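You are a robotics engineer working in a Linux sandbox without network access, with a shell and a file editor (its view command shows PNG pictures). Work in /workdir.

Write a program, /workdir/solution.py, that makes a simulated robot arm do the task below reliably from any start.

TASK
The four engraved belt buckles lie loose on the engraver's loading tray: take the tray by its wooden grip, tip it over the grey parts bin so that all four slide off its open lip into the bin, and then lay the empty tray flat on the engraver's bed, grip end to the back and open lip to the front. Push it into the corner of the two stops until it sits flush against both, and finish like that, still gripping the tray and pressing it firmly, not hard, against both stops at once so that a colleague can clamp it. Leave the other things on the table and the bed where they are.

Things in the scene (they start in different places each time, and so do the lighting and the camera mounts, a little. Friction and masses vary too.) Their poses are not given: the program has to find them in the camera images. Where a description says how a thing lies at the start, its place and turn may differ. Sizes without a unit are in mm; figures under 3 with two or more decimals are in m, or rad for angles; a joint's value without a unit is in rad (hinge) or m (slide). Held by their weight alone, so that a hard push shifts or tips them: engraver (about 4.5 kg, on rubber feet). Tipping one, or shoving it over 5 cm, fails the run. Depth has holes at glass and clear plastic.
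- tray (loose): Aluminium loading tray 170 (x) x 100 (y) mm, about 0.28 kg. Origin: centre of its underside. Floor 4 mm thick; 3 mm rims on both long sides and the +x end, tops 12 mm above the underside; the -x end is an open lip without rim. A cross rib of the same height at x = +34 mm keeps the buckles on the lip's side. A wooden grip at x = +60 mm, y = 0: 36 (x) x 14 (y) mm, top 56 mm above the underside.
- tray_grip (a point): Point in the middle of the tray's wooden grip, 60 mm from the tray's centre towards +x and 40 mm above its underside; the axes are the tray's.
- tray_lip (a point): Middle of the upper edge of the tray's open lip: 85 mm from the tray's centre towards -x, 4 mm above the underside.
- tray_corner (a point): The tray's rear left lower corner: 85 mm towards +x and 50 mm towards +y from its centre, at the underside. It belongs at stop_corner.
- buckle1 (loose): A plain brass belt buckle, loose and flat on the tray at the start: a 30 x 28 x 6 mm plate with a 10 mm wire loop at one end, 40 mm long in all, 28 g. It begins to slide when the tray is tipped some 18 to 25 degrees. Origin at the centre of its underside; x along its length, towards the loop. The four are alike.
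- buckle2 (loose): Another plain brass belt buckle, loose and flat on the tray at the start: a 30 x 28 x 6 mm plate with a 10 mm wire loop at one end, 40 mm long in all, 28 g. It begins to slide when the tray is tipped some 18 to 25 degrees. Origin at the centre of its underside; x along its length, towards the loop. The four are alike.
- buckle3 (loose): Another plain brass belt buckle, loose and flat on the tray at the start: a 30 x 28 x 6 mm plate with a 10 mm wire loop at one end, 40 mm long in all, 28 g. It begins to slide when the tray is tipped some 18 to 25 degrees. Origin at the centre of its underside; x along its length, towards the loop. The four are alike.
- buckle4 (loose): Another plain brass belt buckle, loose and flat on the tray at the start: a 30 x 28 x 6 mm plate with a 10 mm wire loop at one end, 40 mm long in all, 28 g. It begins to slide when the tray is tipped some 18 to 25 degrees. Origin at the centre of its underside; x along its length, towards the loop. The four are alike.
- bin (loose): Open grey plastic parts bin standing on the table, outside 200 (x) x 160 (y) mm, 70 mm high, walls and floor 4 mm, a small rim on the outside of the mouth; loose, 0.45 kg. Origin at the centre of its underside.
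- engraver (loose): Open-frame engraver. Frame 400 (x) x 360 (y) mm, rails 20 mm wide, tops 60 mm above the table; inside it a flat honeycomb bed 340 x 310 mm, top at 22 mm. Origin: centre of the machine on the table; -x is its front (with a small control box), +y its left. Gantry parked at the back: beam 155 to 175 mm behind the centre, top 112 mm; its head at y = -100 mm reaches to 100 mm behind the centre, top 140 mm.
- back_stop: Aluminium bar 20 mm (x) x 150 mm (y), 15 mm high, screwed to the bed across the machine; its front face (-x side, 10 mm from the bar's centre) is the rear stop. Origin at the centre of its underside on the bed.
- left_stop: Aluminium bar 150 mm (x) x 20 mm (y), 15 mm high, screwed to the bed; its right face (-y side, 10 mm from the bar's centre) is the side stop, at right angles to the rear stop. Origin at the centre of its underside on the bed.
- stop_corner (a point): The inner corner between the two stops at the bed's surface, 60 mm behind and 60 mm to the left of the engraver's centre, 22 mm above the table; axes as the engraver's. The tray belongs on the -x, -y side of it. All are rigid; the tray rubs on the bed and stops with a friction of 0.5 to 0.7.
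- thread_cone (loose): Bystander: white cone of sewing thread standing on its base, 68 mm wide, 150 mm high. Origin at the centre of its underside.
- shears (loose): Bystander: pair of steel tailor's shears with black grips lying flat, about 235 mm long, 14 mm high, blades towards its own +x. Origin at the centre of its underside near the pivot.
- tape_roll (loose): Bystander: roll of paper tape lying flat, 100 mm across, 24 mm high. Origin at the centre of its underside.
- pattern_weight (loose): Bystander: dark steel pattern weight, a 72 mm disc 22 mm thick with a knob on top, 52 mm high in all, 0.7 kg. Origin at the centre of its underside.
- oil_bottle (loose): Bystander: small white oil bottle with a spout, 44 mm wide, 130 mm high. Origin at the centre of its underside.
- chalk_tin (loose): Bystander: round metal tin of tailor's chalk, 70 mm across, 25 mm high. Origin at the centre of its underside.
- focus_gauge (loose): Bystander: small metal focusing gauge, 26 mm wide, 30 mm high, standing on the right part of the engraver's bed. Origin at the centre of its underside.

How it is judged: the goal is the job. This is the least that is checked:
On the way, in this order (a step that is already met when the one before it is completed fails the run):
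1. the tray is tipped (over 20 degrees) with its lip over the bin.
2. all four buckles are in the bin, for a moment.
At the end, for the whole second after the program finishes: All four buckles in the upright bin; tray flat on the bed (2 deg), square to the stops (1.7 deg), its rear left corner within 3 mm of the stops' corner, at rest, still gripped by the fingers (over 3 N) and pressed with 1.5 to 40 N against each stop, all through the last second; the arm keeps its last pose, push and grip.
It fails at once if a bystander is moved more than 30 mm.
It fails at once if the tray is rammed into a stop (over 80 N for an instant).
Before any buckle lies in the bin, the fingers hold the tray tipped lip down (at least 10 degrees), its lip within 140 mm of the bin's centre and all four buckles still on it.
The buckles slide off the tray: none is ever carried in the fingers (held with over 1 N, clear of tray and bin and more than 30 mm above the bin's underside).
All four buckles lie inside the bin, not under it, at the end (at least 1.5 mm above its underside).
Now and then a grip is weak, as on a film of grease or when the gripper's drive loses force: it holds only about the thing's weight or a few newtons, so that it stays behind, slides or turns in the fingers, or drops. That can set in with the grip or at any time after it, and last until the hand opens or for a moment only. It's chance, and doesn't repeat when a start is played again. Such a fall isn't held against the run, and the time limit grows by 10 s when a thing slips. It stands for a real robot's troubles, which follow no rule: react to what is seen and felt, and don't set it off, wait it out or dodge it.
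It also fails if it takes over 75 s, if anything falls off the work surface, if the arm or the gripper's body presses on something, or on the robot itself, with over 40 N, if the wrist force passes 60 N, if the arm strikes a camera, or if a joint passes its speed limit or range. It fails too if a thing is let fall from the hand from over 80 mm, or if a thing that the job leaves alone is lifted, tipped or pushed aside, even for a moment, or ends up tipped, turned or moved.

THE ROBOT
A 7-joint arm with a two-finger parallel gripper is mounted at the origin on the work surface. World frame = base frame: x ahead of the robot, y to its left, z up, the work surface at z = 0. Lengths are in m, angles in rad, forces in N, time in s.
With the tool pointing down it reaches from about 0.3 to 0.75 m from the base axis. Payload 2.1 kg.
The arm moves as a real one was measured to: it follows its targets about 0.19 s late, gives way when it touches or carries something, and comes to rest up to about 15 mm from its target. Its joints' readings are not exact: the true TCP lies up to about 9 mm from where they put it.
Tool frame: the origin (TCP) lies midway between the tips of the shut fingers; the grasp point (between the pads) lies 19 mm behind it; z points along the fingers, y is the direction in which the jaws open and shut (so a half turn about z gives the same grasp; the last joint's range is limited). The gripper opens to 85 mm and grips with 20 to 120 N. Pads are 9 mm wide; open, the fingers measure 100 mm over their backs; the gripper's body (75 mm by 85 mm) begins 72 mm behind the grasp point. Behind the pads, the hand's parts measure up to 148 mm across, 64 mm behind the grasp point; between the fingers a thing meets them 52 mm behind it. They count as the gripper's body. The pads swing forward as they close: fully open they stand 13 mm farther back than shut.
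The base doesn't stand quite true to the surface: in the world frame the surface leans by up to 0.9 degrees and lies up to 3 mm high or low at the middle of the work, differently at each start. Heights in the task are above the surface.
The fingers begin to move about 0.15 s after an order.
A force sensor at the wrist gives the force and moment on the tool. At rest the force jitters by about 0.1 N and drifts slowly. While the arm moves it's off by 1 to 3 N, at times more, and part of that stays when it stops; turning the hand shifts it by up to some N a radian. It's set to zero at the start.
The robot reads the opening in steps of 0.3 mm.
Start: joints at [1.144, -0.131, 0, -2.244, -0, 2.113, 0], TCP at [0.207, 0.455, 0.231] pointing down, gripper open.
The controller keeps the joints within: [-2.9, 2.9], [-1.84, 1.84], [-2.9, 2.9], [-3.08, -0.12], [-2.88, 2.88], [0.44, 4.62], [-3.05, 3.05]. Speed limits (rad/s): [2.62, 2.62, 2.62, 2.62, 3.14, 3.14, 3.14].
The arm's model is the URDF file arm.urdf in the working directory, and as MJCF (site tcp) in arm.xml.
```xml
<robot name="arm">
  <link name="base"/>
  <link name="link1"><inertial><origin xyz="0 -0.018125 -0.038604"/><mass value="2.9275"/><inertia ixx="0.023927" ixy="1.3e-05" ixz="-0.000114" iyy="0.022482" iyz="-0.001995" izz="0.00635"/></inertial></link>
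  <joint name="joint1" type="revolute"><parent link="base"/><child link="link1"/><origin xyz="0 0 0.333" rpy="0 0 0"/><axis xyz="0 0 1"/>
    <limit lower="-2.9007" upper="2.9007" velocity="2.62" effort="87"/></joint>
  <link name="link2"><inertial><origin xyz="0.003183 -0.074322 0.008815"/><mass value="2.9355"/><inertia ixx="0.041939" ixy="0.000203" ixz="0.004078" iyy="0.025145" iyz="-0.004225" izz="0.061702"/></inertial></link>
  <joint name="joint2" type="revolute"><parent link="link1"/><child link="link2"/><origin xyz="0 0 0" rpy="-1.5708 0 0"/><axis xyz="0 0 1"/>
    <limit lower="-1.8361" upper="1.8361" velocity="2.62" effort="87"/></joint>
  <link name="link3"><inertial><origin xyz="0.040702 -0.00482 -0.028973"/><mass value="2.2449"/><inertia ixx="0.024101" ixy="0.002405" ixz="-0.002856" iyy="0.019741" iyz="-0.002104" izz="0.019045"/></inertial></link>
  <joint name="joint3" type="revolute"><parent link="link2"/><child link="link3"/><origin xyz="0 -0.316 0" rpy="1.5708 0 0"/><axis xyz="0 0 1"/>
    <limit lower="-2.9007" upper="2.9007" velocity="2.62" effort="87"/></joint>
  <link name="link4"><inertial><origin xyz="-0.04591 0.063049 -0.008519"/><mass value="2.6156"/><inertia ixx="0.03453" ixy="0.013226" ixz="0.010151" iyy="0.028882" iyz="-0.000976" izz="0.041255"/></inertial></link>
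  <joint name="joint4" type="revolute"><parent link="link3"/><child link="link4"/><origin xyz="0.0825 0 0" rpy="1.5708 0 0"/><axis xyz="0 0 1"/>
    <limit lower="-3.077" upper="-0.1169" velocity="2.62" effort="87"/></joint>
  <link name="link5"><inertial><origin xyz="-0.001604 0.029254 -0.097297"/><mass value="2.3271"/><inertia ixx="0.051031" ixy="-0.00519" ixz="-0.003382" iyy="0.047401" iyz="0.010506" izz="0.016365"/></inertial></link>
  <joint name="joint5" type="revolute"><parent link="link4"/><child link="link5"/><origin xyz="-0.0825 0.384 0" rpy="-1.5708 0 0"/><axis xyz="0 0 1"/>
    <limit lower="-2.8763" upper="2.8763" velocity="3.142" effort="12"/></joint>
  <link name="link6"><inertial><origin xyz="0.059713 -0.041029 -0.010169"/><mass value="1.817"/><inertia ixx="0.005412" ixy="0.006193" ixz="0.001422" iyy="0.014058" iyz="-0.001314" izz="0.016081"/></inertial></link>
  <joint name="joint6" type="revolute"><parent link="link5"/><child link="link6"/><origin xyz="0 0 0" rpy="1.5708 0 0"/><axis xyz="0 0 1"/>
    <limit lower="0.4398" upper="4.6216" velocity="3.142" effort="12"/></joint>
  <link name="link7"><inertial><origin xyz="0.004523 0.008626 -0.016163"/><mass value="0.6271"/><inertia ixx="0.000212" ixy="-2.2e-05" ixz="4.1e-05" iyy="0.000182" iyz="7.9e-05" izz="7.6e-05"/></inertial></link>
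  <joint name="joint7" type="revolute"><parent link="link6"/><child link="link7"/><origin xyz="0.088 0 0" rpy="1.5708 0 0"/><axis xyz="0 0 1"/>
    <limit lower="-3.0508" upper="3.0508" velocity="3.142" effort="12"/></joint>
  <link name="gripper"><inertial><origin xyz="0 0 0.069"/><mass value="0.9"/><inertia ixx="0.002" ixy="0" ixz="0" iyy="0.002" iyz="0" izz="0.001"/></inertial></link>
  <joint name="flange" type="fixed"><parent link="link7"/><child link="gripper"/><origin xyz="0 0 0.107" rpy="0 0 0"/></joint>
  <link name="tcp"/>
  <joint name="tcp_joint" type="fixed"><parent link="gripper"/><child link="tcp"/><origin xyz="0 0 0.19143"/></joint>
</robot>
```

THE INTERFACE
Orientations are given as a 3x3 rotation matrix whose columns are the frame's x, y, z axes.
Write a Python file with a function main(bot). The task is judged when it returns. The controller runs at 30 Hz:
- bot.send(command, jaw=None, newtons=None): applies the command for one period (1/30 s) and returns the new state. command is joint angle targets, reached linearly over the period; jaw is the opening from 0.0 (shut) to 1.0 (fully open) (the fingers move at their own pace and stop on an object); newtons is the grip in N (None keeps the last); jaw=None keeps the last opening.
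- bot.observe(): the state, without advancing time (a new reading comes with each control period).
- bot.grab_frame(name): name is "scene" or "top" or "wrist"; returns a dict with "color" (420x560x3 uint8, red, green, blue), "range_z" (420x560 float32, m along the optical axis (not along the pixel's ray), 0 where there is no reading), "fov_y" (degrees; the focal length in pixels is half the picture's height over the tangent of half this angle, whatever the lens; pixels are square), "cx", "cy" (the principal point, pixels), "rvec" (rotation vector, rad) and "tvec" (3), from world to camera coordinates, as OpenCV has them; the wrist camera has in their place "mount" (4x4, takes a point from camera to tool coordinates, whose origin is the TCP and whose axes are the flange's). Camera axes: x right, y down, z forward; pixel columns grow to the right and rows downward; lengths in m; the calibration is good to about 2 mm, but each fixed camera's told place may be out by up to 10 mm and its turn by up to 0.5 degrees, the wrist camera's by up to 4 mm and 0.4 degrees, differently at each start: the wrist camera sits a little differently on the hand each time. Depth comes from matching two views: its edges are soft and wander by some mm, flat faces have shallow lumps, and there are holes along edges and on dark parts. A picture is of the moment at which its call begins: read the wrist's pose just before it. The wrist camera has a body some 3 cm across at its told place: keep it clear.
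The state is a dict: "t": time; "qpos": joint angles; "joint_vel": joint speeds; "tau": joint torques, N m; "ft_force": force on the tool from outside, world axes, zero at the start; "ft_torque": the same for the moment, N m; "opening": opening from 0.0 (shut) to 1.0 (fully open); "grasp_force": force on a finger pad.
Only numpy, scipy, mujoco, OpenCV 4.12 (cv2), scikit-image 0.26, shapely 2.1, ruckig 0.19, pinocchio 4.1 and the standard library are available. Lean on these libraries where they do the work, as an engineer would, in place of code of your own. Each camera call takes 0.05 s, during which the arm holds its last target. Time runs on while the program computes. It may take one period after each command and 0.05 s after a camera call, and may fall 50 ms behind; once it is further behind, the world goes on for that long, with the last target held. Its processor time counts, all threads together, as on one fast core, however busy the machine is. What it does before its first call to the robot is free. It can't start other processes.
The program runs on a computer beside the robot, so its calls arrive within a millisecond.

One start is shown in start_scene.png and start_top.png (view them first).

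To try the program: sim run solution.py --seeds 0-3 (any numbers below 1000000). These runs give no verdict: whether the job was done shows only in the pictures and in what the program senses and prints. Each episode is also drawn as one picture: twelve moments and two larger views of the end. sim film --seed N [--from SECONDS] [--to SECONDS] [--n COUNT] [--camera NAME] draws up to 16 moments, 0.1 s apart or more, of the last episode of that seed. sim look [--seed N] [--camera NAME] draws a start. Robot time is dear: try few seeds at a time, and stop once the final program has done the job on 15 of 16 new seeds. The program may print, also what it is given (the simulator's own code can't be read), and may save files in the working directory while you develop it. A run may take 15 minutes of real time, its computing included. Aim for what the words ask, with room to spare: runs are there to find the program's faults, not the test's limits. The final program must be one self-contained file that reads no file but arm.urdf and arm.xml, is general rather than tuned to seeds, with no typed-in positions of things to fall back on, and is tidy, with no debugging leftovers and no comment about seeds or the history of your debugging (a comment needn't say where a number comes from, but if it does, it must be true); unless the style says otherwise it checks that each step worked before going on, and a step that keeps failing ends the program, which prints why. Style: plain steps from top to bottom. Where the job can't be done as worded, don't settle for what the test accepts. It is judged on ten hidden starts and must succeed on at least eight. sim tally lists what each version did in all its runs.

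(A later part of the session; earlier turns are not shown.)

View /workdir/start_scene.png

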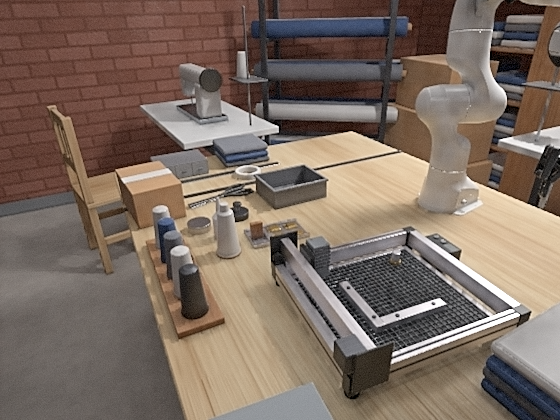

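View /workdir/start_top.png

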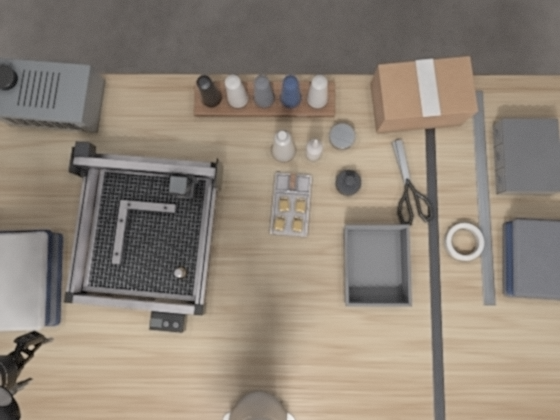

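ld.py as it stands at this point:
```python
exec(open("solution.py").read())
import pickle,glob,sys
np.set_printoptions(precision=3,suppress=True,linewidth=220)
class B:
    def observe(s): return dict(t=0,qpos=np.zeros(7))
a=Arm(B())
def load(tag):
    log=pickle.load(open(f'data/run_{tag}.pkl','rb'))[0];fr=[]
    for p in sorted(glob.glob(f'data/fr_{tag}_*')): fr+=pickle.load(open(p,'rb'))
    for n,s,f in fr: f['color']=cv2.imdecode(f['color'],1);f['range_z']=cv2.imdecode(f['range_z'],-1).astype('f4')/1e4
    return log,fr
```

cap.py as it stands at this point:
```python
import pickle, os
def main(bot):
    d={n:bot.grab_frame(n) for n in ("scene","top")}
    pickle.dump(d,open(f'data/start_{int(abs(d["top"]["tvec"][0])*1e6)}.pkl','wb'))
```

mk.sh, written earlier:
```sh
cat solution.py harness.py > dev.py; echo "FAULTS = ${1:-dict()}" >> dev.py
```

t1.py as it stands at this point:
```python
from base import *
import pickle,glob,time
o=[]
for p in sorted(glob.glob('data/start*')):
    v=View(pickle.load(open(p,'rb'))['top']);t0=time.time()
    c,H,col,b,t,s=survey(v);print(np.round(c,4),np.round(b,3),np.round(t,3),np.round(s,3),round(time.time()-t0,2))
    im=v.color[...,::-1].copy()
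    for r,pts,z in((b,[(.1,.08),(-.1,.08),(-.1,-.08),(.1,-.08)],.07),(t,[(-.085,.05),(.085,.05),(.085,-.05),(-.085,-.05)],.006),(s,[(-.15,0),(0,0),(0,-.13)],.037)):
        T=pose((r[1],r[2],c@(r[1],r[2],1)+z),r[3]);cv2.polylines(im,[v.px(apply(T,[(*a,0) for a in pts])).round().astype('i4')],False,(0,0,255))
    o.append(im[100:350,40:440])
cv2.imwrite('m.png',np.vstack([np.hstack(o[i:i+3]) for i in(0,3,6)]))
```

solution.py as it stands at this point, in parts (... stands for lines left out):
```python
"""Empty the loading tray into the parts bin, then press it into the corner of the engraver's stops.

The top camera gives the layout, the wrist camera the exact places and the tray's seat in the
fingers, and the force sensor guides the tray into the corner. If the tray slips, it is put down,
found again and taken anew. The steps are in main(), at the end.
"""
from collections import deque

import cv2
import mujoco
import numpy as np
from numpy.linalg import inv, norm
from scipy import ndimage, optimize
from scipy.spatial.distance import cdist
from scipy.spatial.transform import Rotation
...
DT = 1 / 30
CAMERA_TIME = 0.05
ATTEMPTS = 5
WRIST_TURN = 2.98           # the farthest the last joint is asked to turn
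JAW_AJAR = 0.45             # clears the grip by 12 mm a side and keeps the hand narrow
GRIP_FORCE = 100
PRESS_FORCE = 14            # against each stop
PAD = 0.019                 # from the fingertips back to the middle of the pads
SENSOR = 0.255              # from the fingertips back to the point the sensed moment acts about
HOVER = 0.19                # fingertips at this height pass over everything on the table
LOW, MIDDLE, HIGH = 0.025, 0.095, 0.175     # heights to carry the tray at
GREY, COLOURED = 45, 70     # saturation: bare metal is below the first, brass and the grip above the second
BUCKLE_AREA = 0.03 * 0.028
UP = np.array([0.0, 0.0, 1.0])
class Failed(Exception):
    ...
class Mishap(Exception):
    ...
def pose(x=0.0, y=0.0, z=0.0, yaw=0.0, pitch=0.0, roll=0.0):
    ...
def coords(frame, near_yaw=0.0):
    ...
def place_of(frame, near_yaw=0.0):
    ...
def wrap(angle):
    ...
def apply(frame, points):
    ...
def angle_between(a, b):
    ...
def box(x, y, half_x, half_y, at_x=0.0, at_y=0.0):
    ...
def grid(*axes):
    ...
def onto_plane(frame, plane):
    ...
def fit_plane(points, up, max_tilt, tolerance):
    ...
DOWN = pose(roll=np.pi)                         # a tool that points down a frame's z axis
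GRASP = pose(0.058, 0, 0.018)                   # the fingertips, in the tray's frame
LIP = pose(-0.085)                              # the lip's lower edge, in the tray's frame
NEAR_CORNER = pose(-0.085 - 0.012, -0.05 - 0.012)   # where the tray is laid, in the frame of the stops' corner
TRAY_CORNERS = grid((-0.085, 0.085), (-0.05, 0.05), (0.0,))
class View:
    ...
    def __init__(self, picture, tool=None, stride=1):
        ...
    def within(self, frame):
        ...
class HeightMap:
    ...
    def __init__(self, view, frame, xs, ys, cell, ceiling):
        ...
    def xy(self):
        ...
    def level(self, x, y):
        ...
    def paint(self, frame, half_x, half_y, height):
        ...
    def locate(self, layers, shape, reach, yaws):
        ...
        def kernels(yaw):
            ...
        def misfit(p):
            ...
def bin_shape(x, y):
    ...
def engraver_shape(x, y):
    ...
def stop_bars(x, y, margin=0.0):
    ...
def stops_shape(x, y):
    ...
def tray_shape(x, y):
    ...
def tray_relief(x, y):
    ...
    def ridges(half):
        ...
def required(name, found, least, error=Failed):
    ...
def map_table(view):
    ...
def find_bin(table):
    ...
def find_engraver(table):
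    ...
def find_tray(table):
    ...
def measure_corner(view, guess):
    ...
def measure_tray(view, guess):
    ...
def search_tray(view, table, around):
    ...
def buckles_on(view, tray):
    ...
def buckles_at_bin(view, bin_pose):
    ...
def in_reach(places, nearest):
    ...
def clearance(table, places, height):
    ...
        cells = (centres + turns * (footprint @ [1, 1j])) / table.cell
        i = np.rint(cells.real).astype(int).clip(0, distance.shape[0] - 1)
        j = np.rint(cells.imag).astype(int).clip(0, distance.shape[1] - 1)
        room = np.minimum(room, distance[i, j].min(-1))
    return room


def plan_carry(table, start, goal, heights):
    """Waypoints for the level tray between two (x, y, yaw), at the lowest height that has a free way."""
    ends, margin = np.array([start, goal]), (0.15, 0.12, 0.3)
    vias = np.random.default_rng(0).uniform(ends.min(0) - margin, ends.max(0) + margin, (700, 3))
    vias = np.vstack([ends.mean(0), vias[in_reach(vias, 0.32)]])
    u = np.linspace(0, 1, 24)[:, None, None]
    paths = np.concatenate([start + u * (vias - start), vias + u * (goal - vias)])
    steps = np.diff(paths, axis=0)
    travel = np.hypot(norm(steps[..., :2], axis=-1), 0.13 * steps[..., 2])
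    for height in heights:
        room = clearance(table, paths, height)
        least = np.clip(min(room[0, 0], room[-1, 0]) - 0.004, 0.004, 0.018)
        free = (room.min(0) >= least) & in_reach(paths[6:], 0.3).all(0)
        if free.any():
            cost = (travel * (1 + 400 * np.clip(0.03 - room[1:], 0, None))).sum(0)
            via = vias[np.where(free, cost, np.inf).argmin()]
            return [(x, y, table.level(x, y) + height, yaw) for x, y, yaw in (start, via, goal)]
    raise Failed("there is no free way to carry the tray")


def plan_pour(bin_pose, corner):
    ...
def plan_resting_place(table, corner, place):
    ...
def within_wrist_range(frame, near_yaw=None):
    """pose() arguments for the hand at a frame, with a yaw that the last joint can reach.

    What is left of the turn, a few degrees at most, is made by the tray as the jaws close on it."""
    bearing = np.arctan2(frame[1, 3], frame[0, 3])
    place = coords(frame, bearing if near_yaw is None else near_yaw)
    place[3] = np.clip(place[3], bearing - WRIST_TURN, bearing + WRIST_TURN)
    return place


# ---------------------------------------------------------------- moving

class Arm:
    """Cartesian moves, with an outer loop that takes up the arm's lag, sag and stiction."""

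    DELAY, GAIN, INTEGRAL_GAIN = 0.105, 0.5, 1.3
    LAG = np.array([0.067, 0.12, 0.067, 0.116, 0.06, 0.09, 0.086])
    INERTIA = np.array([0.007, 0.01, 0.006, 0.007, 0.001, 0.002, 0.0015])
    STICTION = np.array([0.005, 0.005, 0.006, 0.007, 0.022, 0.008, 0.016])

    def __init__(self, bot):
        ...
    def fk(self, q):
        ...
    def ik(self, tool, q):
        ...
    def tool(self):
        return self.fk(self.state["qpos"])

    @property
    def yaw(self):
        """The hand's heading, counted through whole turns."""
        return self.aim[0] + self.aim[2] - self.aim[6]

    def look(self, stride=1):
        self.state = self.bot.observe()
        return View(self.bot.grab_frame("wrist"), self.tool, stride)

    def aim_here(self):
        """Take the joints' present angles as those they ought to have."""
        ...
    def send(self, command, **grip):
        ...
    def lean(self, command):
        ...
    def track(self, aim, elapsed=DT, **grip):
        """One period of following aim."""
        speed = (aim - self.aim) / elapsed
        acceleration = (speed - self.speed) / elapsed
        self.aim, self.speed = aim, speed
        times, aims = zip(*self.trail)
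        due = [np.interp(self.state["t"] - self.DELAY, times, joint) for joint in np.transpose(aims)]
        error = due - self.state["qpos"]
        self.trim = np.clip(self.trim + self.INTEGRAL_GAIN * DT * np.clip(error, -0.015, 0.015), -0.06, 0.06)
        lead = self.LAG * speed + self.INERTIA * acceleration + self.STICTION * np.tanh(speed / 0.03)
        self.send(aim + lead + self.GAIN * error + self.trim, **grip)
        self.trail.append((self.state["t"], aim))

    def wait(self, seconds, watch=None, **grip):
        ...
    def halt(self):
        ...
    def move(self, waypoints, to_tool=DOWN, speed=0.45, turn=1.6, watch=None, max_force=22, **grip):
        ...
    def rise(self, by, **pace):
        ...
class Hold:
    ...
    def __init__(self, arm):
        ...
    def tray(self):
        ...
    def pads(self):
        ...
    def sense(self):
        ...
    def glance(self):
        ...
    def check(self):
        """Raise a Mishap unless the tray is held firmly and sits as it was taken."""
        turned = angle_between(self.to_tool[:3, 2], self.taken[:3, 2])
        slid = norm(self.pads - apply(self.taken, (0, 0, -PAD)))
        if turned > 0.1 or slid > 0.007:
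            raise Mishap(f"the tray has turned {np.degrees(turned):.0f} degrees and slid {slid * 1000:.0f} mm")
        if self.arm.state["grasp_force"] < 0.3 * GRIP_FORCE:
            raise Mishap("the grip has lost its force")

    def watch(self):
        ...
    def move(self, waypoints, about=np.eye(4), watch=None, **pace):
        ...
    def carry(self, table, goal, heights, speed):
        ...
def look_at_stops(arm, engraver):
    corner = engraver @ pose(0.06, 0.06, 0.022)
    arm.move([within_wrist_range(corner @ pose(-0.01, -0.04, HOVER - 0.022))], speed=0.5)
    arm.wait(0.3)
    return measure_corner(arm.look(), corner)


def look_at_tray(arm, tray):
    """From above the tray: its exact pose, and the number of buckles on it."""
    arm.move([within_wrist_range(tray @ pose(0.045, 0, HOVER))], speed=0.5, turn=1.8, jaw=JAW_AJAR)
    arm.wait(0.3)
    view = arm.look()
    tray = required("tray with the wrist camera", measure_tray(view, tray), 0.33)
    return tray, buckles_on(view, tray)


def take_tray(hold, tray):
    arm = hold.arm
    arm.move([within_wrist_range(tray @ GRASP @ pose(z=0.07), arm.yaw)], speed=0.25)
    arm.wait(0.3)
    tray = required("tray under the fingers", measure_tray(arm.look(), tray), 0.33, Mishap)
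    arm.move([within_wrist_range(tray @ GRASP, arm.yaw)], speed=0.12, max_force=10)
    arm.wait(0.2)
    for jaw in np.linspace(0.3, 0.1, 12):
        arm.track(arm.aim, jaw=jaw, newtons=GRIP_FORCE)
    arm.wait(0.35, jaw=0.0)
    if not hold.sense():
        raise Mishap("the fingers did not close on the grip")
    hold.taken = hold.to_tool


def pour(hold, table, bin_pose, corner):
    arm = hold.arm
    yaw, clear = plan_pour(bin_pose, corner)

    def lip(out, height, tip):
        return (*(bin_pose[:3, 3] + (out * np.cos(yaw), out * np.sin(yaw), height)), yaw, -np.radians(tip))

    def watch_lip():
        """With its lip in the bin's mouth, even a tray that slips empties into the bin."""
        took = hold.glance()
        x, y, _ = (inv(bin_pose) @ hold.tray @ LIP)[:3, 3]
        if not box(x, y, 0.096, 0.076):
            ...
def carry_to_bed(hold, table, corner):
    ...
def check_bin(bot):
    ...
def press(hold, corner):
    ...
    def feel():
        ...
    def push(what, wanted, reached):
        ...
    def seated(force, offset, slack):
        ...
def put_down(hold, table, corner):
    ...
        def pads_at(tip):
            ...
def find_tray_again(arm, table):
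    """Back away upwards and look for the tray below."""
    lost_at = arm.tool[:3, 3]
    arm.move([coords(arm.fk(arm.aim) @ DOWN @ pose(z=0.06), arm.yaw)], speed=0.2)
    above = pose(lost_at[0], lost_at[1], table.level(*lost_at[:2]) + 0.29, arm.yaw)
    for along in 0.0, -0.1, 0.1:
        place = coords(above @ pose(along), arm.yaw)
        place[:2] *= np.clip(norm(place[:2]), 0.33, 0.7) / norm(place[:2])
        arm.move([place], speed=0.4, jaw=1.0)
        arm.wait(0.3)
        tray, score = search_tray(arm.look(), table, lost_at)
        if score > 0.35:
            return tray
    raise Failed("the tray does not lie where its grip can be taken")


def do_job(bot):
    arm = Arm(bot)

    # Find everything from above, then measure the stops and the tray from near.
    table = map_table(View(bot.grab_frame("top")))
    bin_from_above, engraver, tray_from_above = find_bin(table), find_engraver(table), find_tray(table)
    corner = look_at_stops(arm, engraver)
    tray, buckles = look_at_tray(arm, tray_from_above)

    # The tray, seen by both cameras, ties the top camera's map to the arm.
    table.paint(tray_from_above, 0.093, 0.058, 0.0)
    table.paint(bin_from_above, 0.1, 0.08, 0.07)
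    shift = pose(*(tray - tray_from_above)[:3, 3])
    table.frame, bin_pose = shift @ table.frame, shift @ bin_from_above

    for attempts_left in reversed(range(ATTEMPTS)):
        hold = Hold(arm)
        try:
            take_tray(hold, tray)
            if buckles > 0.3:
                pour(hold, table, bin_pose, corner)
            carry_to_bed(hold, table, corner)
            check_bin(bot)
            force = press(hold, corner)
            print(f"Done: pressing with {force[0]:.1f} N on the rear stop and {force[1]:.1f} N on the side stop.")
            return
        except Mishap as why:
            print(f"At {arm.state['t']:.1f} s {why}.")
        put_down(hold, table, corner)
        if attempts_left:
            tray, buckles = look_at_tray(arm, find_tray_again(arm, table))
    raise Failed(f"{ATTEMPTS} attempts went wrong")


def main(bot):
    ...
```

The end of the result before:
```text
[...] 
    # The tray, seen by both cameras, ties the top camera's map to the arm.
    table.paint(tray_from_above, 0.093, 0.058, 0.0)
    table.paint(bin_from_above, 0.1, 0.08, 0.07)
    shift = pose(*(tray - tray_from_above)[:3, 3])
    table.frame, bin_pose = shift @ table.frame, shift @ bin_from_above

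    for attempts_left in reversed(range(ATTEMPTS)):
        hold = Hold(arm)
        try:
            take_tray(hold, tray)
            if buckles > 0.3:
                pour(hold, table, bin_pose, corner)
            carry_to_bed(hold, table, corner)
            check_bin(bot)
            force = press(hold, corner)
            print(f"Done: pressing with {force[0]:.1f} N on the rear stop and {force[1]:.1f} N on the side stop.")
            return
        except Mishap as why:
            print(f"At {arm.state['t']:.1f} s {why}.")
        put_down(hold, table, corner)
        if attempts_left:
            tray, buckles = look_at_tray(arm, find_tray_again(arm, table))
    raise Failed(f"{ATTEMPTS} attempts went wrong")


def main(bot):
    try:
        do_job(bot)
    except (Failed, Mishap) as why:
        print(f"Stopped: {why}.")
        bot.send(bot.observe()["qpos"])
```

```bash
cd /workdir; python - <<'E'
s=open('solution.py').read()
s=s.replace("slid = norm(self.pads - apply(self.taken, (0, 0, -PAD)))","slid = norm((self.pads - apply(self.taken, (0, 0, -PAD)))[[0, 2]])")
s=s.replace("The steps are in main(), at the end.","The steps are in do_job(), at the end.")
s=s.replace('''    def lip(out, height, tip):
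''','''    def lip(out, height, tip):
        """A waypoint for the lip: out from the bin's centre, above the table, and tipped down by degrees."""
''')
open('solution.py','w').write(s)
E
sh mk.sh; echo "WRIST_TURN = 2.80" >> dev.py; sim run dev.py --seeds 56 | grep -v required;  python - <<'E'
from ld import *
log,fr=load(60767);w=[x for x in fr if x[0]=='wrist']
cv2.imwrite('m.png',np.hstack([w[i][2]['color'][...,::-1] for i in (2,3,8)]))
E
```

View /workdir/m.png

```text
seed 56: ran (41.34 s, 1.54 s of it while the program computed)
  peaks (forces smoothed over 0.04 s; joint_speed as a share of its limit): {'wrist_N': 19.33, 'joint_speed': 0.68}
  printed:
    tag 60767 fault None
       5.4 measure_tray (array([ 0.547, -0.029,  0.002,  2.937,  0.019,  0.01 ]), np.float64(0.6))
       5.4 buckles_on 4.32
       6.8 measure_tray (array([ 0.545, -0.027,  0.002,  2.937,  0.02 ,  0.013]), np.float64(0.55))
       9.0 take_tray [ 0.057 -0.004  0.021 -0.     0.002 -0.   ]
       9.0 plan_carry [[0.542, -0.038, 0.027, 2.769], [0.499, -0.064, 0.027, 1.775], [0.471, -0.122, 0.028, 1.538]]
    At 9.2 s the grip has lost its force.
       9.4 plan_resting_place (array([ 0.542, -0.038,  2.769]), array([ 0.542, -0.038,  0.002,  2.769,  0.   ,  0.   ]))
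       10.9 put_down [ 0.057 -0.003  0.02   0.     0.002  0.   ]
       13.2 measure_tray (array([ 0.548, -0.045,  0.002,  2.763,  0.022,  0.008]), np.float64(0.54))
       13.2 measure_tray (array([ 0.548, -0.044,  0.002,  2.757,  0.022,  0.011]), np.float64(0.55))
       13.2 measure_tray (array([ 0.548, -0.045,  0.002,  2.752,  0.023,  0.01 ]), np.float64(0.55))
       14.5 measure_tray (array([ 0.546, -0.043,  0.002,  2.752,  0.023,  0.011]), np.float64(0.61))
       14.5 buckles_on 4.33
       15.8 measure_tray (array([ 0.544, -0.04 ,  0.002,  2.752,  0.022,  0.01 ]), np.float64(0.58))
       18.0 take_tray [ 0.057 -0.002  0.021 -0.     0.003 -0.003]
       18.0 plan_carry [[0.543, -0.04, 0.027, 2.754], [0.493, -0.067, 0.027, 1.763], [0.471, -0.122, 0.028, 1.538]]
       25.5 buckles_on 0.0
       26.8 pour [ 0.056 -0.003  0.021  0.     0.033  0.   ]
       26.8 plan_carry [[0.471, -0.177, 0.099, 1.526], [0.462, 0.051, 0.096, 0.789], [0.453, 0.28, 0.093, 0.052]]
       30.7 carry_to_bed [ 0.056 -0.003  0.021  0.     0.033  0.002]
       30.7 buckles_at_bin [4.19 0.  ]
       39.5 press (array([13.5, 13.6, -4.9]), array([-2.99,  0.71,  0.54, -0.38,  0.11, -0.32]))
    Done: pressing with 13.5 N on the rear stop and 13.6 N on the side stop.
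seed 56 drawn, picture: /workdir/pics/film_36_56.png
1 run
```

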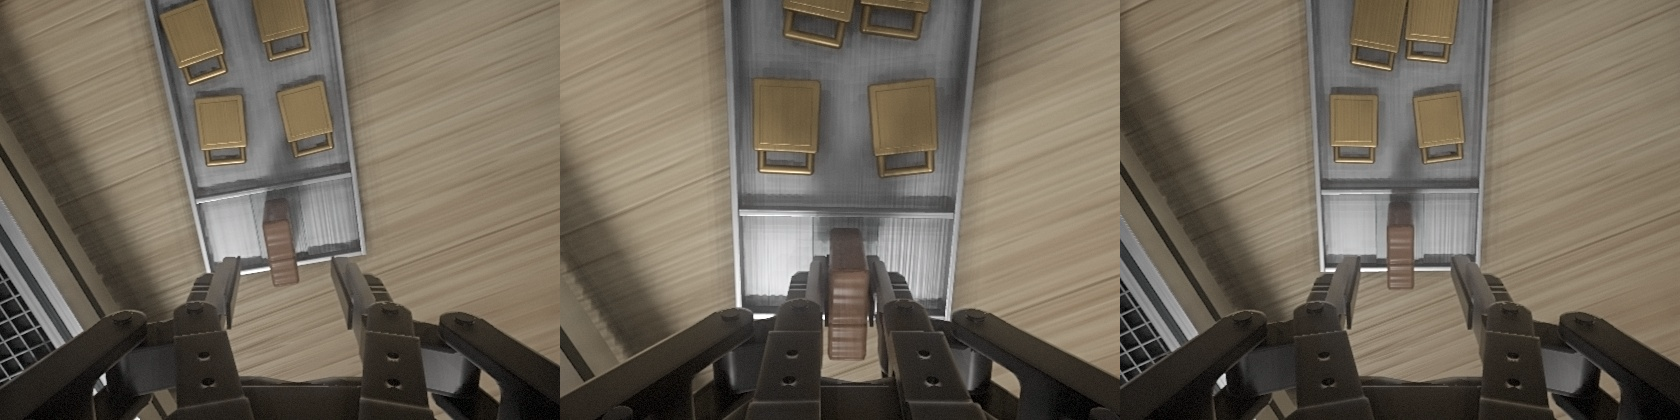

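```bash
cd /workdir; cat > cmp.py <<'E'
import cv2,numpy as np,sys,subprocess,re
o=[]
for l in open(sys.argv[1]):
    m=re.match(r'seed (\d+) drawn, picture: (\S+)',l)
    if not m: continue
    p=subprocess.run(['sim','look','--seed',m[1],'--camera','top'],capture_output=True,text=True).stdout.split()[-1]
    st=cv2.resize(cv2.imread(p),(600,450));im=cv2.imread(m[2])[675:];en=im[:,600:]
    d=(cv2.absdiff(cv2.blur(st,(3,3)),cv2.blur(en,(3,3))).astype(int)*3).clip(0,255).astype('u1')
    r=np.hstack([cv2.resize(im[:,120:480],(240,300)),en[60:360,180:530],d[60:360,180:530]]);cv2.putText(r,m[1],(5,290),0,.8,(0,0,255),2);o.append(r)
cv2.imwrite('m.png',np.vstack([np.hstack(o[i:i+2]) for i in range(0,len(o),2)]))
E
sim run solution.py --seeds 1000-1007 | tee out1.txt | grep -v -e drawn -e printed; python cmp.py out1.txt
```

View /workdir/m.png

```text
seed 1000: ran (32.07 s, 0.42 s of it while the program computed)
  peaks (forces smoothed over 0.04 s; joint_speed as a share of its limit): {'wrist_N': 20.72, 'joint_speed': 0.67}
    Done: pressing with 15.0 N on the rear stop and 13.9 N on the side stop.
seed 1001: ran (31.03 s, 0.3 s of it while the program computed)
  peaks (forces smoothed over 0.04 s; joint_speed as a share of its limit): {'wrist_N': 19.47, 'joint_speed': 0.65}
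    Done: pressing with 13.6 N on the rear stop and 13.6 N on the side stop.
seed 1002: ran (40.73 s, 0.68 s of it while the program computed)
  peaks (forces smoothed over 0.04 s; joint_speed as a share of its limit): {'wrist_N': 19.5, 'joint_speed': 0.67}
    At 7.7 s the grip has lost its force.
    Done: pressing with 13.9 N on the rear stop and 13.7 N on the side stop.
seed 1003: ran (40.44 s, 0.97 s of it while the program computed)
  peaks (forces smoothed over 0.04 s; joint_speed as a share of its limit): {'wrist_N': 19.25, 'joint_speed': 0.7}
    At 8.0 s the grip has lost its force.
    Done: pressing with 13.6 N on the rear stop and 13.3 N on the side stop.
seed 1004: ran (31.17 s, 0.79 s of it while the program computed)
  peaks (forces smoothed over 0.04 s; joint_speed as a share of its limit): {'wrist_N': 16.34, 'joint_speed': 0.42}
    At 5.7 s the hand met something in its way.
    At 11.5 s the hand met something in its way.
    At 17.4 s the hand met something in its way.
    At 23.2 s the hand met something in its way.
    At 29.1 s the hand met something in its way.
    Stopped: 5 attempts went wrong.
seed 1005: ran (30.14 s, 0.31 s of it while the program computed)
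  peaks (forces smoothed over 0.04 s; joint_speed as a share of its limit): {'wrist_N': 20.37, 'joint_speed': 0.65}
    Done: pressing with 14.8 N on the rear stop and 14.0 N on the side stop.
seed 1006: ran (33.18 s, 0.35 s of it while the program computed)
  peaks (forces smoothed over 0.04 s; joint_speed as a share of its limit): {'wrist_N': 20.72, 'joint_speed': 0.67}
    Done: pressing with 15.2 N on the rear stop and 14.1 N on the side stop.
seed 1007: ran (31.14 s, 0.24 s of it while the program computed)
  peaks (forces smoothed over 0.04 s; joint_speed as a share of its limit): {'wrist_N': 19.12, 'joint_speed': 0.69}
    Done: pressing with 13.9 N on the rear stop and 13.2 N on the side stop.
8 run
```

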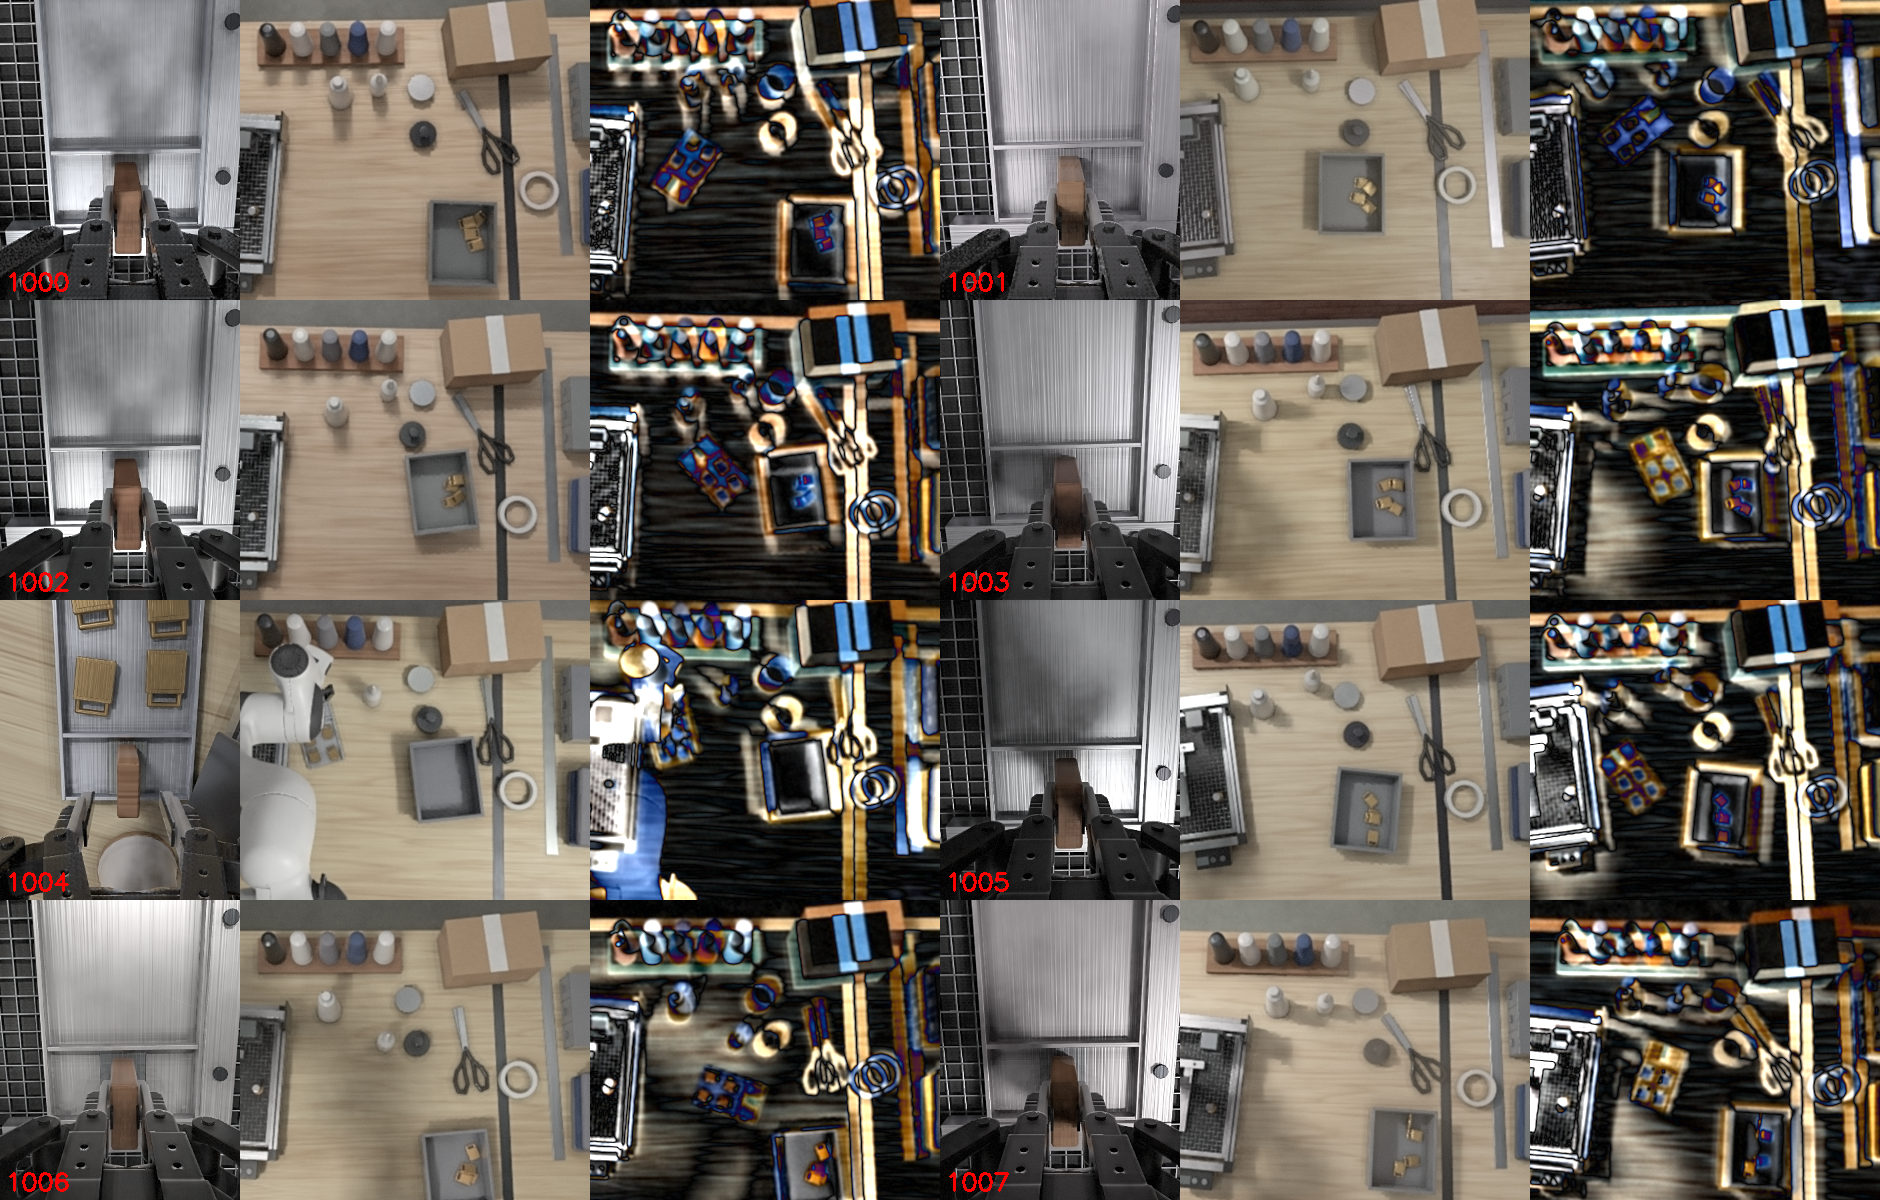

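```bash
cd /workdir; cat > cap.py <<'E'
import pickle, os
def main(bot):
    d={n:bot.grab_frame(n) for n in ("scene","top")}
    pickle.dump(d,open(f'data/start_1004.pkl','wb'))
E
sim film --seed 1004 --from 4.6 --to 6.4 --n 4; sim film --seed 1004 --from 5.2 --to 5.8 --n 4 --camera wrist; sim run cap.py --seeds 1004 | head -1; cat > t12.py <<'E'
from ld import *
d=pickle.load(open('data/start_1004.pkl','rb'));v=View(d['top']);tb=map_table(v);t=find_tray(tb);e=find_engraver(tb);print(coords(t),coords(inv(e)@t@GRASP))
m=HeightMap(v,t@pose(.058),(-.14,.14),(-.14,.14),.01,.2);np.set_printoptions(linewidth=250);print((m.height[::-1,::-1]*1e3).round().astype(int))
cv2.imwrite('m.png',np.hstack([cv2.resize(d['top']['color'][80:280,150:350,::-1],(700,700)),cv2.resize(d['scene']['color'][150:350,170:370,::-1],(700,700))]))
E
python t12.py
```

View /workdir/m.png

```text
picture: /workdir/pics/part_2_1004.png
picture: /workdir/pics/part_3_1004.png
seed 1004: ran (1.4 s)
[ 0.609  0.006 -0.003  0.292 -0.007  0.005] [ 0.181 -0.234  0.018  0.329  0.     0.   ]
[[  9   5   8   5   6   4   7   3  16  23  78  78  78  48  48  17   5   5   6   5   8  18  17  20  22  24  22  29]
 [  7   6   7   8   7   8   7   7  12  21  89 104  78  78  79  14  10   5   5   4   2   2   3   4   9  12  22  21]
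 [  9   5   7   9   7   6   6   8   9  26 120 120 126 114  98  26  12   5   3   4   5   3   4   5   3   4   8  21]
 [  5   5   5   7   8   5   5   9   9  44 113 136 141 144 122  64  10   3   4   9   3   5   5   4   5   4   4   2]
 [  6   4   2   4   6   5   6   9  12  44 120 144 149 146 127  61   9   3   3   5   5   7   6   6   2   0   2   2]
 [ 24  17  11   4   2   6   7   8   9  30 110 144 147 137 124  35   7   4   4   4   3   5   4   3   1   3   0   0]
 [ 38  40  27  20  11  11  10  14  25  26  72 122 126 125 101  20   0   1   2   3   7   6   5   5   5   2   1   2]
 [ 58  58  51  35  32  28  15  19  44  48  16  44  86  57  11   1  -2   1   0   3   5   4   6   2   7   2   2   6]
 [ 76  75  70  59  56  51  42  44  17  17  17   7   6   6   8   1   6   1   2   3   6   4   4   4   3   4   5   2]
 [ 92  96  89  82  68  69  65  61  47  47  19   4   7  11  11   8   5   2   3   1   4  -1   1   4   6   8   4   4]
 [109 110 114 110  98  83  77  78  91  99  16  12  18  24  26  11   9   8   6   3   2  -1   6   6   9   6   9   5]
 [115 115 118 116 113 109 103  99 106 106   8  13  34  42  37  17  10   8   6   1  -1   3   6   9   7   6   3   4]
 [124 125 122 117 114 111 111 110 114 106   7  11  47  54  47  10   6   5   4   0   1   3   5   7   4   6   3  19]
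 [134 129 124  26  35  87 110 112 117 109   7  15  46  56  48  12   6   6   5   3   5   4   4   9   4   4   4  35]
 [142 127  14  28  40  65  90 114 112   7   7   8  41  57  47  10   7  10   6   3   4   5   4   5   4   3   4  44]
 [146 103  22  26  45  68  85 106  45  11   9  14  15  34  25   9   9   9   6   7   5   4   6   5   4   2   1  24]
 [141  25  26  36  51  67  99 106  10  10  13  12  15  15  11   8   7   9   7   4   4   4   4   3   5   0   0   4]
 [128  22  29  35  63  65  61   5  11  11  10  12   9  12   8   8  11   9   9   1   5   4   5   2   4  -1  -1   3]
 [ 21  24  29  46  64  66  15   6  11  11  11  13  13   8   9  10  14  11   7   3   6   4   4   3   2   2   2   3]
 [ 21  23  32  51  62  65   6   4   8  11  14  16  11   9   8  12  14   9   9   5   6   6   6   5   4  -1   2   3]
 [ 23  27  41  57  65  62   3   6  11  13  13  15  10   9  13  15  13   8   4   1   6  10   5   2   1   1   4   4]
 [ 26  36  49  60  62   7   4   5  10  11  12  15  12  10  10  12   7   7   5   4   9   4   4   4   4   3   7   5]
 [ 24  35  54  62  64   5   5   6   8  11  11  12  11  10  10  10   8   8   3   1   4   4   2   2   3   5   7   5]
 [ 25  43  56  61  59   5   4   5  10  11  12  13  12  12  11  12   9   6   4   3   3   1   2   1   3   5   8   5]
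 [ 34  49  58  62  48   4   5   8   9   9  10  11  11   9  13  12  10   8   7   1   3   3   0   3   5   6   9   9]
 [ 39  56  60  57  38   2   3   4   9  10  11  11  11   9  12  11   9  11   7   3   3   1   5   2   3   4   8   6]
 [ 43  58  60  60  31   1   4   5   8   8  12   7   8   7  11  14  10   8   7   5   4   3   2   2   4   7   9   4]
 [ 47  59  64  59   5   1   4   8   9   9   6   3   5   5  11  13  10   5   6   4   4   2   3   2   6   5   5   4]]
```

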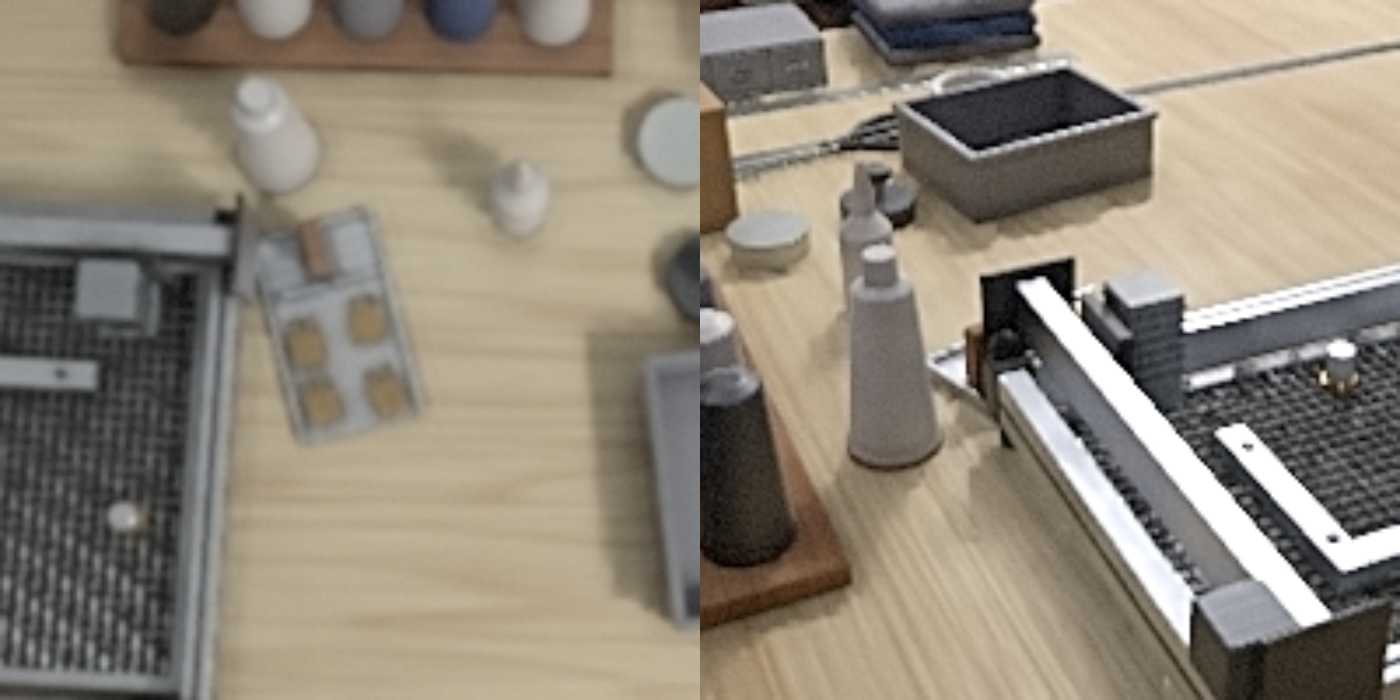

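```bash
cd /workdir; cat > t13.py <<'E'
from ld import *
log,fr=load(60767)
for i in (1,2,4):
    n,s,f=fr[i];p=View(f,DOWN).points;print(round(s['opening'],2))
    for z in np.arange(0,.11,.01):
        k=(p[:,2]>z)&(p[:,2]<z+.01)
        if k.sum()>20: print('  ',round(z,2),np.percentile(p[k,1],[.5,99.5])*1e3,np.percentile(p[k,0],[1])*1e3)
E
python t13.py
```

```text
1.0
   0.0 [-106.75    89.347] [-4.486]
   0.01 [-99.407  77.767] [-7.161]
   0.02 [-70.454  73.518] [-9.378]
   0.03 [-85.095  81.41 ] [-11.741]
   0.04 [-80.422  76.988] [-11.73]
   0.05 [-71.899  70.444] [-11.579]
   0.06 [-76.554  73.575] [-14.024]
   0.07 [-69.593  68.478] [-16.275]
   0.08 [-66.219  64.557] [-18.037]
   0.09 [-61.421  46.31 ] [-20.034]
   0.1 [-34.411  37.914] [-21.199]
0.45
   0.0 [-61.354  90.107] [-7.741]
   0.01 [-110.033   83.908] [-10.422]
   0.02 [-75.499  79.524] [-11.856]
   0.03 [-73.155  75.785] [-11.899]
   0.04 [-67.878  76.804] [-11.947]
   0.05 [-82.579  75.824] [-14.913]
   0.06 [-63.677  63.757] [-16.255]
   0.07 [-57.379  57.123] [-16.302]
   0.08 [-60.836  57.774] [-19.969]
   0.09 [-57.582  56.169] [-20.075]
   0.1 [-55.557  51.947] [-21.317]
0.16
   0.0 [-119.372  104.677] [-15.552]
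   0.01 [-115.782   90.3  ] [-15.236]
   0.02 [-110.785   76.524] [-15.678]
   0.03 [-105.894   30.404] [-15.218]
   0.04 [-94.217  81.557] [-11.98]
   0.05 [-82.565  68.8  ] [-15.411]
   0.06 [-60.496  58.494] [-16.239]
   0.07 [-48.159  52.458] [-16.429]
   0.08 [-52.817  56.996] [-19.866]
   0.09 [-56.271  55.045] [-19.976]
   0.1 [-55.239  51.03 ] [-21.267]
```

```bash
cd /workdir; python - <<'E'
s=open('solution.py').read()
def rep(a,b):
    global s
    assert s.count(a)==1,(a,s.count(a)); s=s.replace(a,b)
rep('''def plan_carry(''','''def hand_room(table, hand, jaw):
    """Room between the things on the table and the hand, with its fingertips at a frame whose z points back up it."""
    spread = 0.035 * (jaw - JAW_AJAR)
    slices = [(0, 0.02, 0.01, 0.03 + spread), (0, 0.04, 0.013, 0.045 + spread), (0, 0.06, 0.016, 0.056 + spread),
              (0, 0.08, 0.02, 0.062 + spread), (0, 0.105, 0.02, 0.06),      # fingers and knuckles
              (0, 0.091, 0.038, 0.043), (0, 0.15, 0.038, 0.043), (-0.071, 0.155, 0.02, 0.02)]       # body and camera
    points = np.vstack([grid(x + np.linspace(-half_x, half_x, 3), np.linspace(-half_y, half_y, 5), (z,))
                        for x, z, half_x, half_y in slices])
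    points = apply(inv(table.frame) @ hand, points)
    things = (table.height > 0.03) & (norm(table.xy - points[:, :2].mean(0), axis=-1) < 0.25)
    above = np.clip(points[:, 2:] - table.height[things], 0, None)
    return np.hypot(cdist(points[:, :2], table.xy[things]), above).min(initial=1.0)


def plan_cramped_grasp(arm, table, tray):
    """Another way to take the grip, by its ends or with the hand leaning, as (fingertips on the tray, jaw)."""
    ways = [(pose(0.06, 0, 0.028, yaw=np.radians(yaw)), 0.68) for yaw in (90, -90)]
    ways += [(pose(0.06 - 0.008 * np.sin(lean), 0, 0.028, pitch=lean), JAW_AJAR)
             for lean in np.radians([0, -25, 25, -40, 40, -55])]
    ways = [(way, jaw) for way, jaw in ways if arm.can_reach(within_wrist_range(tray @ way), tray @ way)]
    rooms = [min(hand_room(table, tray @ way, jaw), 0.015) for way, jaw in ways]
    if max(rooms, default=0) < 0.004:
        raise Failed("there is no room for the hand at the tray's grip")
    return ways[np.argmax(rooms)]


def plan_slide(table, place):
    """A short shift (x, y) that takes the tray at an (x, y, yaw) out into the open."""
    length, heading = grid((0.04, 0.06, 0.08), np.radians(range(0, 360, 15))).T
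    shifts = np.c_[length * np.cos(heading), length * np.sin(heading), 0 * length]
    room = clearance(table, place + np.linspace(0.2, 1, 5)[:, None, None] * shifts, LOW).clip(0, 0.03)
    merit = room.mean(0) + room[-1] - 0.1 * length
    return shifts[np.where(in_reach(place + shifts, 0.32), merit, -np.inf).argmax(), :2]


def plan_carry(''')
rep('''    def look(self, stride=1):''','''    def can_reach(self, waypoint, hand):
        """Whether a straight move to a waypoint brings the hand to a frame without a joint running out of range."""
        q = self.aim
        for here in np.linspace(coords(self.fk(q) @ DOWN, self.yaw), waypoint, 30):
            q = self.ik(pose(*here) @ DOWN, q)
        return abs(self.fk(q) @ DOWN - hand).max() < 0.01 and (abs(q - self.low) * abs(self.high - q)).min() > 0.05

    def look(self, stride=1):''')
rep('''        speed = (aim - self.aim) / elapsed
        acceleration = (speed - self.speed) / elapsed
        self.aim, self.speed = aim, speed
''','''        speed = (aim - self.aim) / elapsed
        speed /= max(1.0, abs(speed).max() / self.TOP_SPEED)
        acceleration = (speed - self.speed) / elapsed
        self.aim = aim = self.aim + speed * elapsed
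        self.speed = speed
''')
rep("DELAY, GAIN, INTEGRAL_GAIN = 0.105, 0.5, 1.3","DELAY, GAIN, INTEGRAL_GAIN, TOP_SPEED = 0.105, 0.5, 1.3, 2.0")
rep('''def take_tray(hold, tray):
    arm = hold.arm
''','''def close_jaws(arm, width):
    """Close on something of about this width, gently at the last so that the tray is not jerked."""
    for jaw in width / 0.085 + np.linspace(0.135, -0.065, 12):
        arm.track(arm.aim, jaw=jaw, newtons=GRIP_FORCE)
    arm.wait(0.35, jaw=0.0)


def make_room(arm, table, tray):
    """Where the upright hand does not fit, slide the tray clear first. Returns the tray's pose afterwards."""
    for _ in range(3):
        on_table = (inv(table.frame) @ tray)[2, 3] < 0.014
        if not on_table or hand_room(table, tray @ GRASP, JAW_AJAR) > 0.007:
            return tray
        print(f"At {arm.state['t']:.1f} s the tray's grip is hemmed in; sliding the tray clear.")
        way, jaw = plan_cramped_grasp(arm, table, tray)
        shift = plan_slide(table, place_of(tray, arm.yaw))
        hand = within_wrist_range(tray @ way)

        def shifted(share, height):
            return hand + (*(share * shift), height, 0, 0, 0)

        arm.move([shifted(0, HOVER - way[2, 3])], turn=0.9, jaw=jaw)
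        arm.move([shifted(0, 0.06)], speed=0.15, max_force=10)
        arm.wait(0.3)
        arm.move([hand], speed=0.1, max_force=10)
        arm.wait(0.2)
        close_jaws(arm, 0.014 if jaw == JAW_AJAR else 0.036)
        arm.move([shifted(0, 0.005), shifted(1, 0.005), shifted(1, 0)], speed=0.12)
        arm.wait(0.5, jaw=jaw)
        arm.move([shifted(1, HOVER - way[2, 3])], speed=0.25)
        tray = look_at_tray(arm, pose(*shift) @ tray, turn=0.9)[0]
    raise Failed("the tray does not come clear of the things around it")


def take_tray(hold, tray):
    arm = hold.arm
''')
rep('''    for jaw in np.linspace(0.3, 0.1, 12):
        arm.track(arm.aim, jaw=jaw, newtons=GRIP_FORCE)
    arm.wait(0.35, jaw=0.0)
    if not hold''','''    close_jaws(arm, 0.014)
    if not hold''')
rep("def look_at_tray(arm, tray):","def look_at_tray(arm, tray, turn=1.8):");rep("speed=0.5, turn=1.8, jaw","speed=0.5, turn=turn, jaw")
rep("take_tray(hold, tray)\n            if","take_tray(hold, make_room(arm, table, tray))\n            if")
rep('''    arm.move([coords(arm.fk(arm.aim) @ DOWN @ pose(z=0.06), arm.yaw)], speed=0.2)
''','''    arm.rise(0.07, speed=0.2)
''')
rep("arm.move([place], speed=0.4, jaw=1.0)","arm.move([place], speed=0.4, turn=0.9)")
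open('solution.py','w').write(s)
E
cat > t14.py <<'E'
from ld import *
import time
fs=[(p,pickle.load(open(p,'rb'))['top']) for p in sorted(glob.glob('data/start*'))]+[(t,load(t)[1][0][2]) for t in (87170,74849,101498,70944,60767)]
for p,f in fs:
    tb=map_table(View(f));t=find_tray(tb);tb.paint(t,.093,.058,0);t0=time.time();r=hand_room(tb,t@GRASP,.45);print(p,round(r,4),round(time.time()-t0,3))
    if r<.012:
        a.aim=np.array([0,0,0,-2.2,0,2.2,0.])
        for _ in range(20): a.aim=a.ik(t@pose(.045,0,.19)@DOWN,a.aim)
        for lean in (0,-25,25,-40,40,-55):
            w=t@pose(.06-.008*np.sin(np.radians(lean)),0,.028,pitch=np.radians(lean));print('  ',lean,hand_room(tb,w,.45),a.can_reach(within_wrist_range(w),w))
        for y in (90,-90): w=t@pose(.06,0,.028,np.radians(y));print('  ',y,hand_room(tb,w,.68),a.can_reach(within_wrist_range(w),w))
        w,j=plan_cramped_grasp(a,tb,t);print(coords(w),j,plan_slide(tb,place_of(t)))
E
python t14.py
```

```text
data/start_100352.pkl 0.0471 0.008
data/start_1004.pkl 0.0007 0.009
   0 0.001519351868799526 True
   -25 0.0019339786889624446 True
   25 0.0011869898708395015 True
   -40 0.0020546659661241987 True
   40 0.0011099542061032699 False
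   -55 0.005167523993242245 True
   90 0.0013540420738669269 True
   -90 0.001354042073866945 True
[ 0.067  0.     0.028  0.    -0.96   0.   ] 0.45 [-0.016 -0.058]
data/start_106045.pkl 0.066 0.007
data/start_56833.pkl 0.0186 0.007
data/start_75690.pkl 0.1104 0.006
data/start_76491.pkl 0.064 0.004
data/start_83109.pkl 0.0572 0.006
data/start_88199.pkl 0.095 0.004
data/start_88741.pkl 0.0718 0.005
data/start_95431.pkl 0.086 0.004
data/start_96688.pkl 0.062 0.004
87170 0.043 0.007
74849 0.0028 0.009
   0 0.0019999999999999463 True
   -25 0.002075490173198568 True
   25 0.004092212240781673 True
   -40 0.0022543239429685417 True
   40 0.004335112483311768 False
   -55 0.0020597661449272523 True
   90 0.02254407686059902 True
   -90 0.022544076860599036 True
[0.06  0.    0.028 1.571 0.    0.   ] 0.68 [-0.016 -0.058]
101498 0.1042 0.004
70944 0.0324 0.008
60767 0.0624 0.007
```

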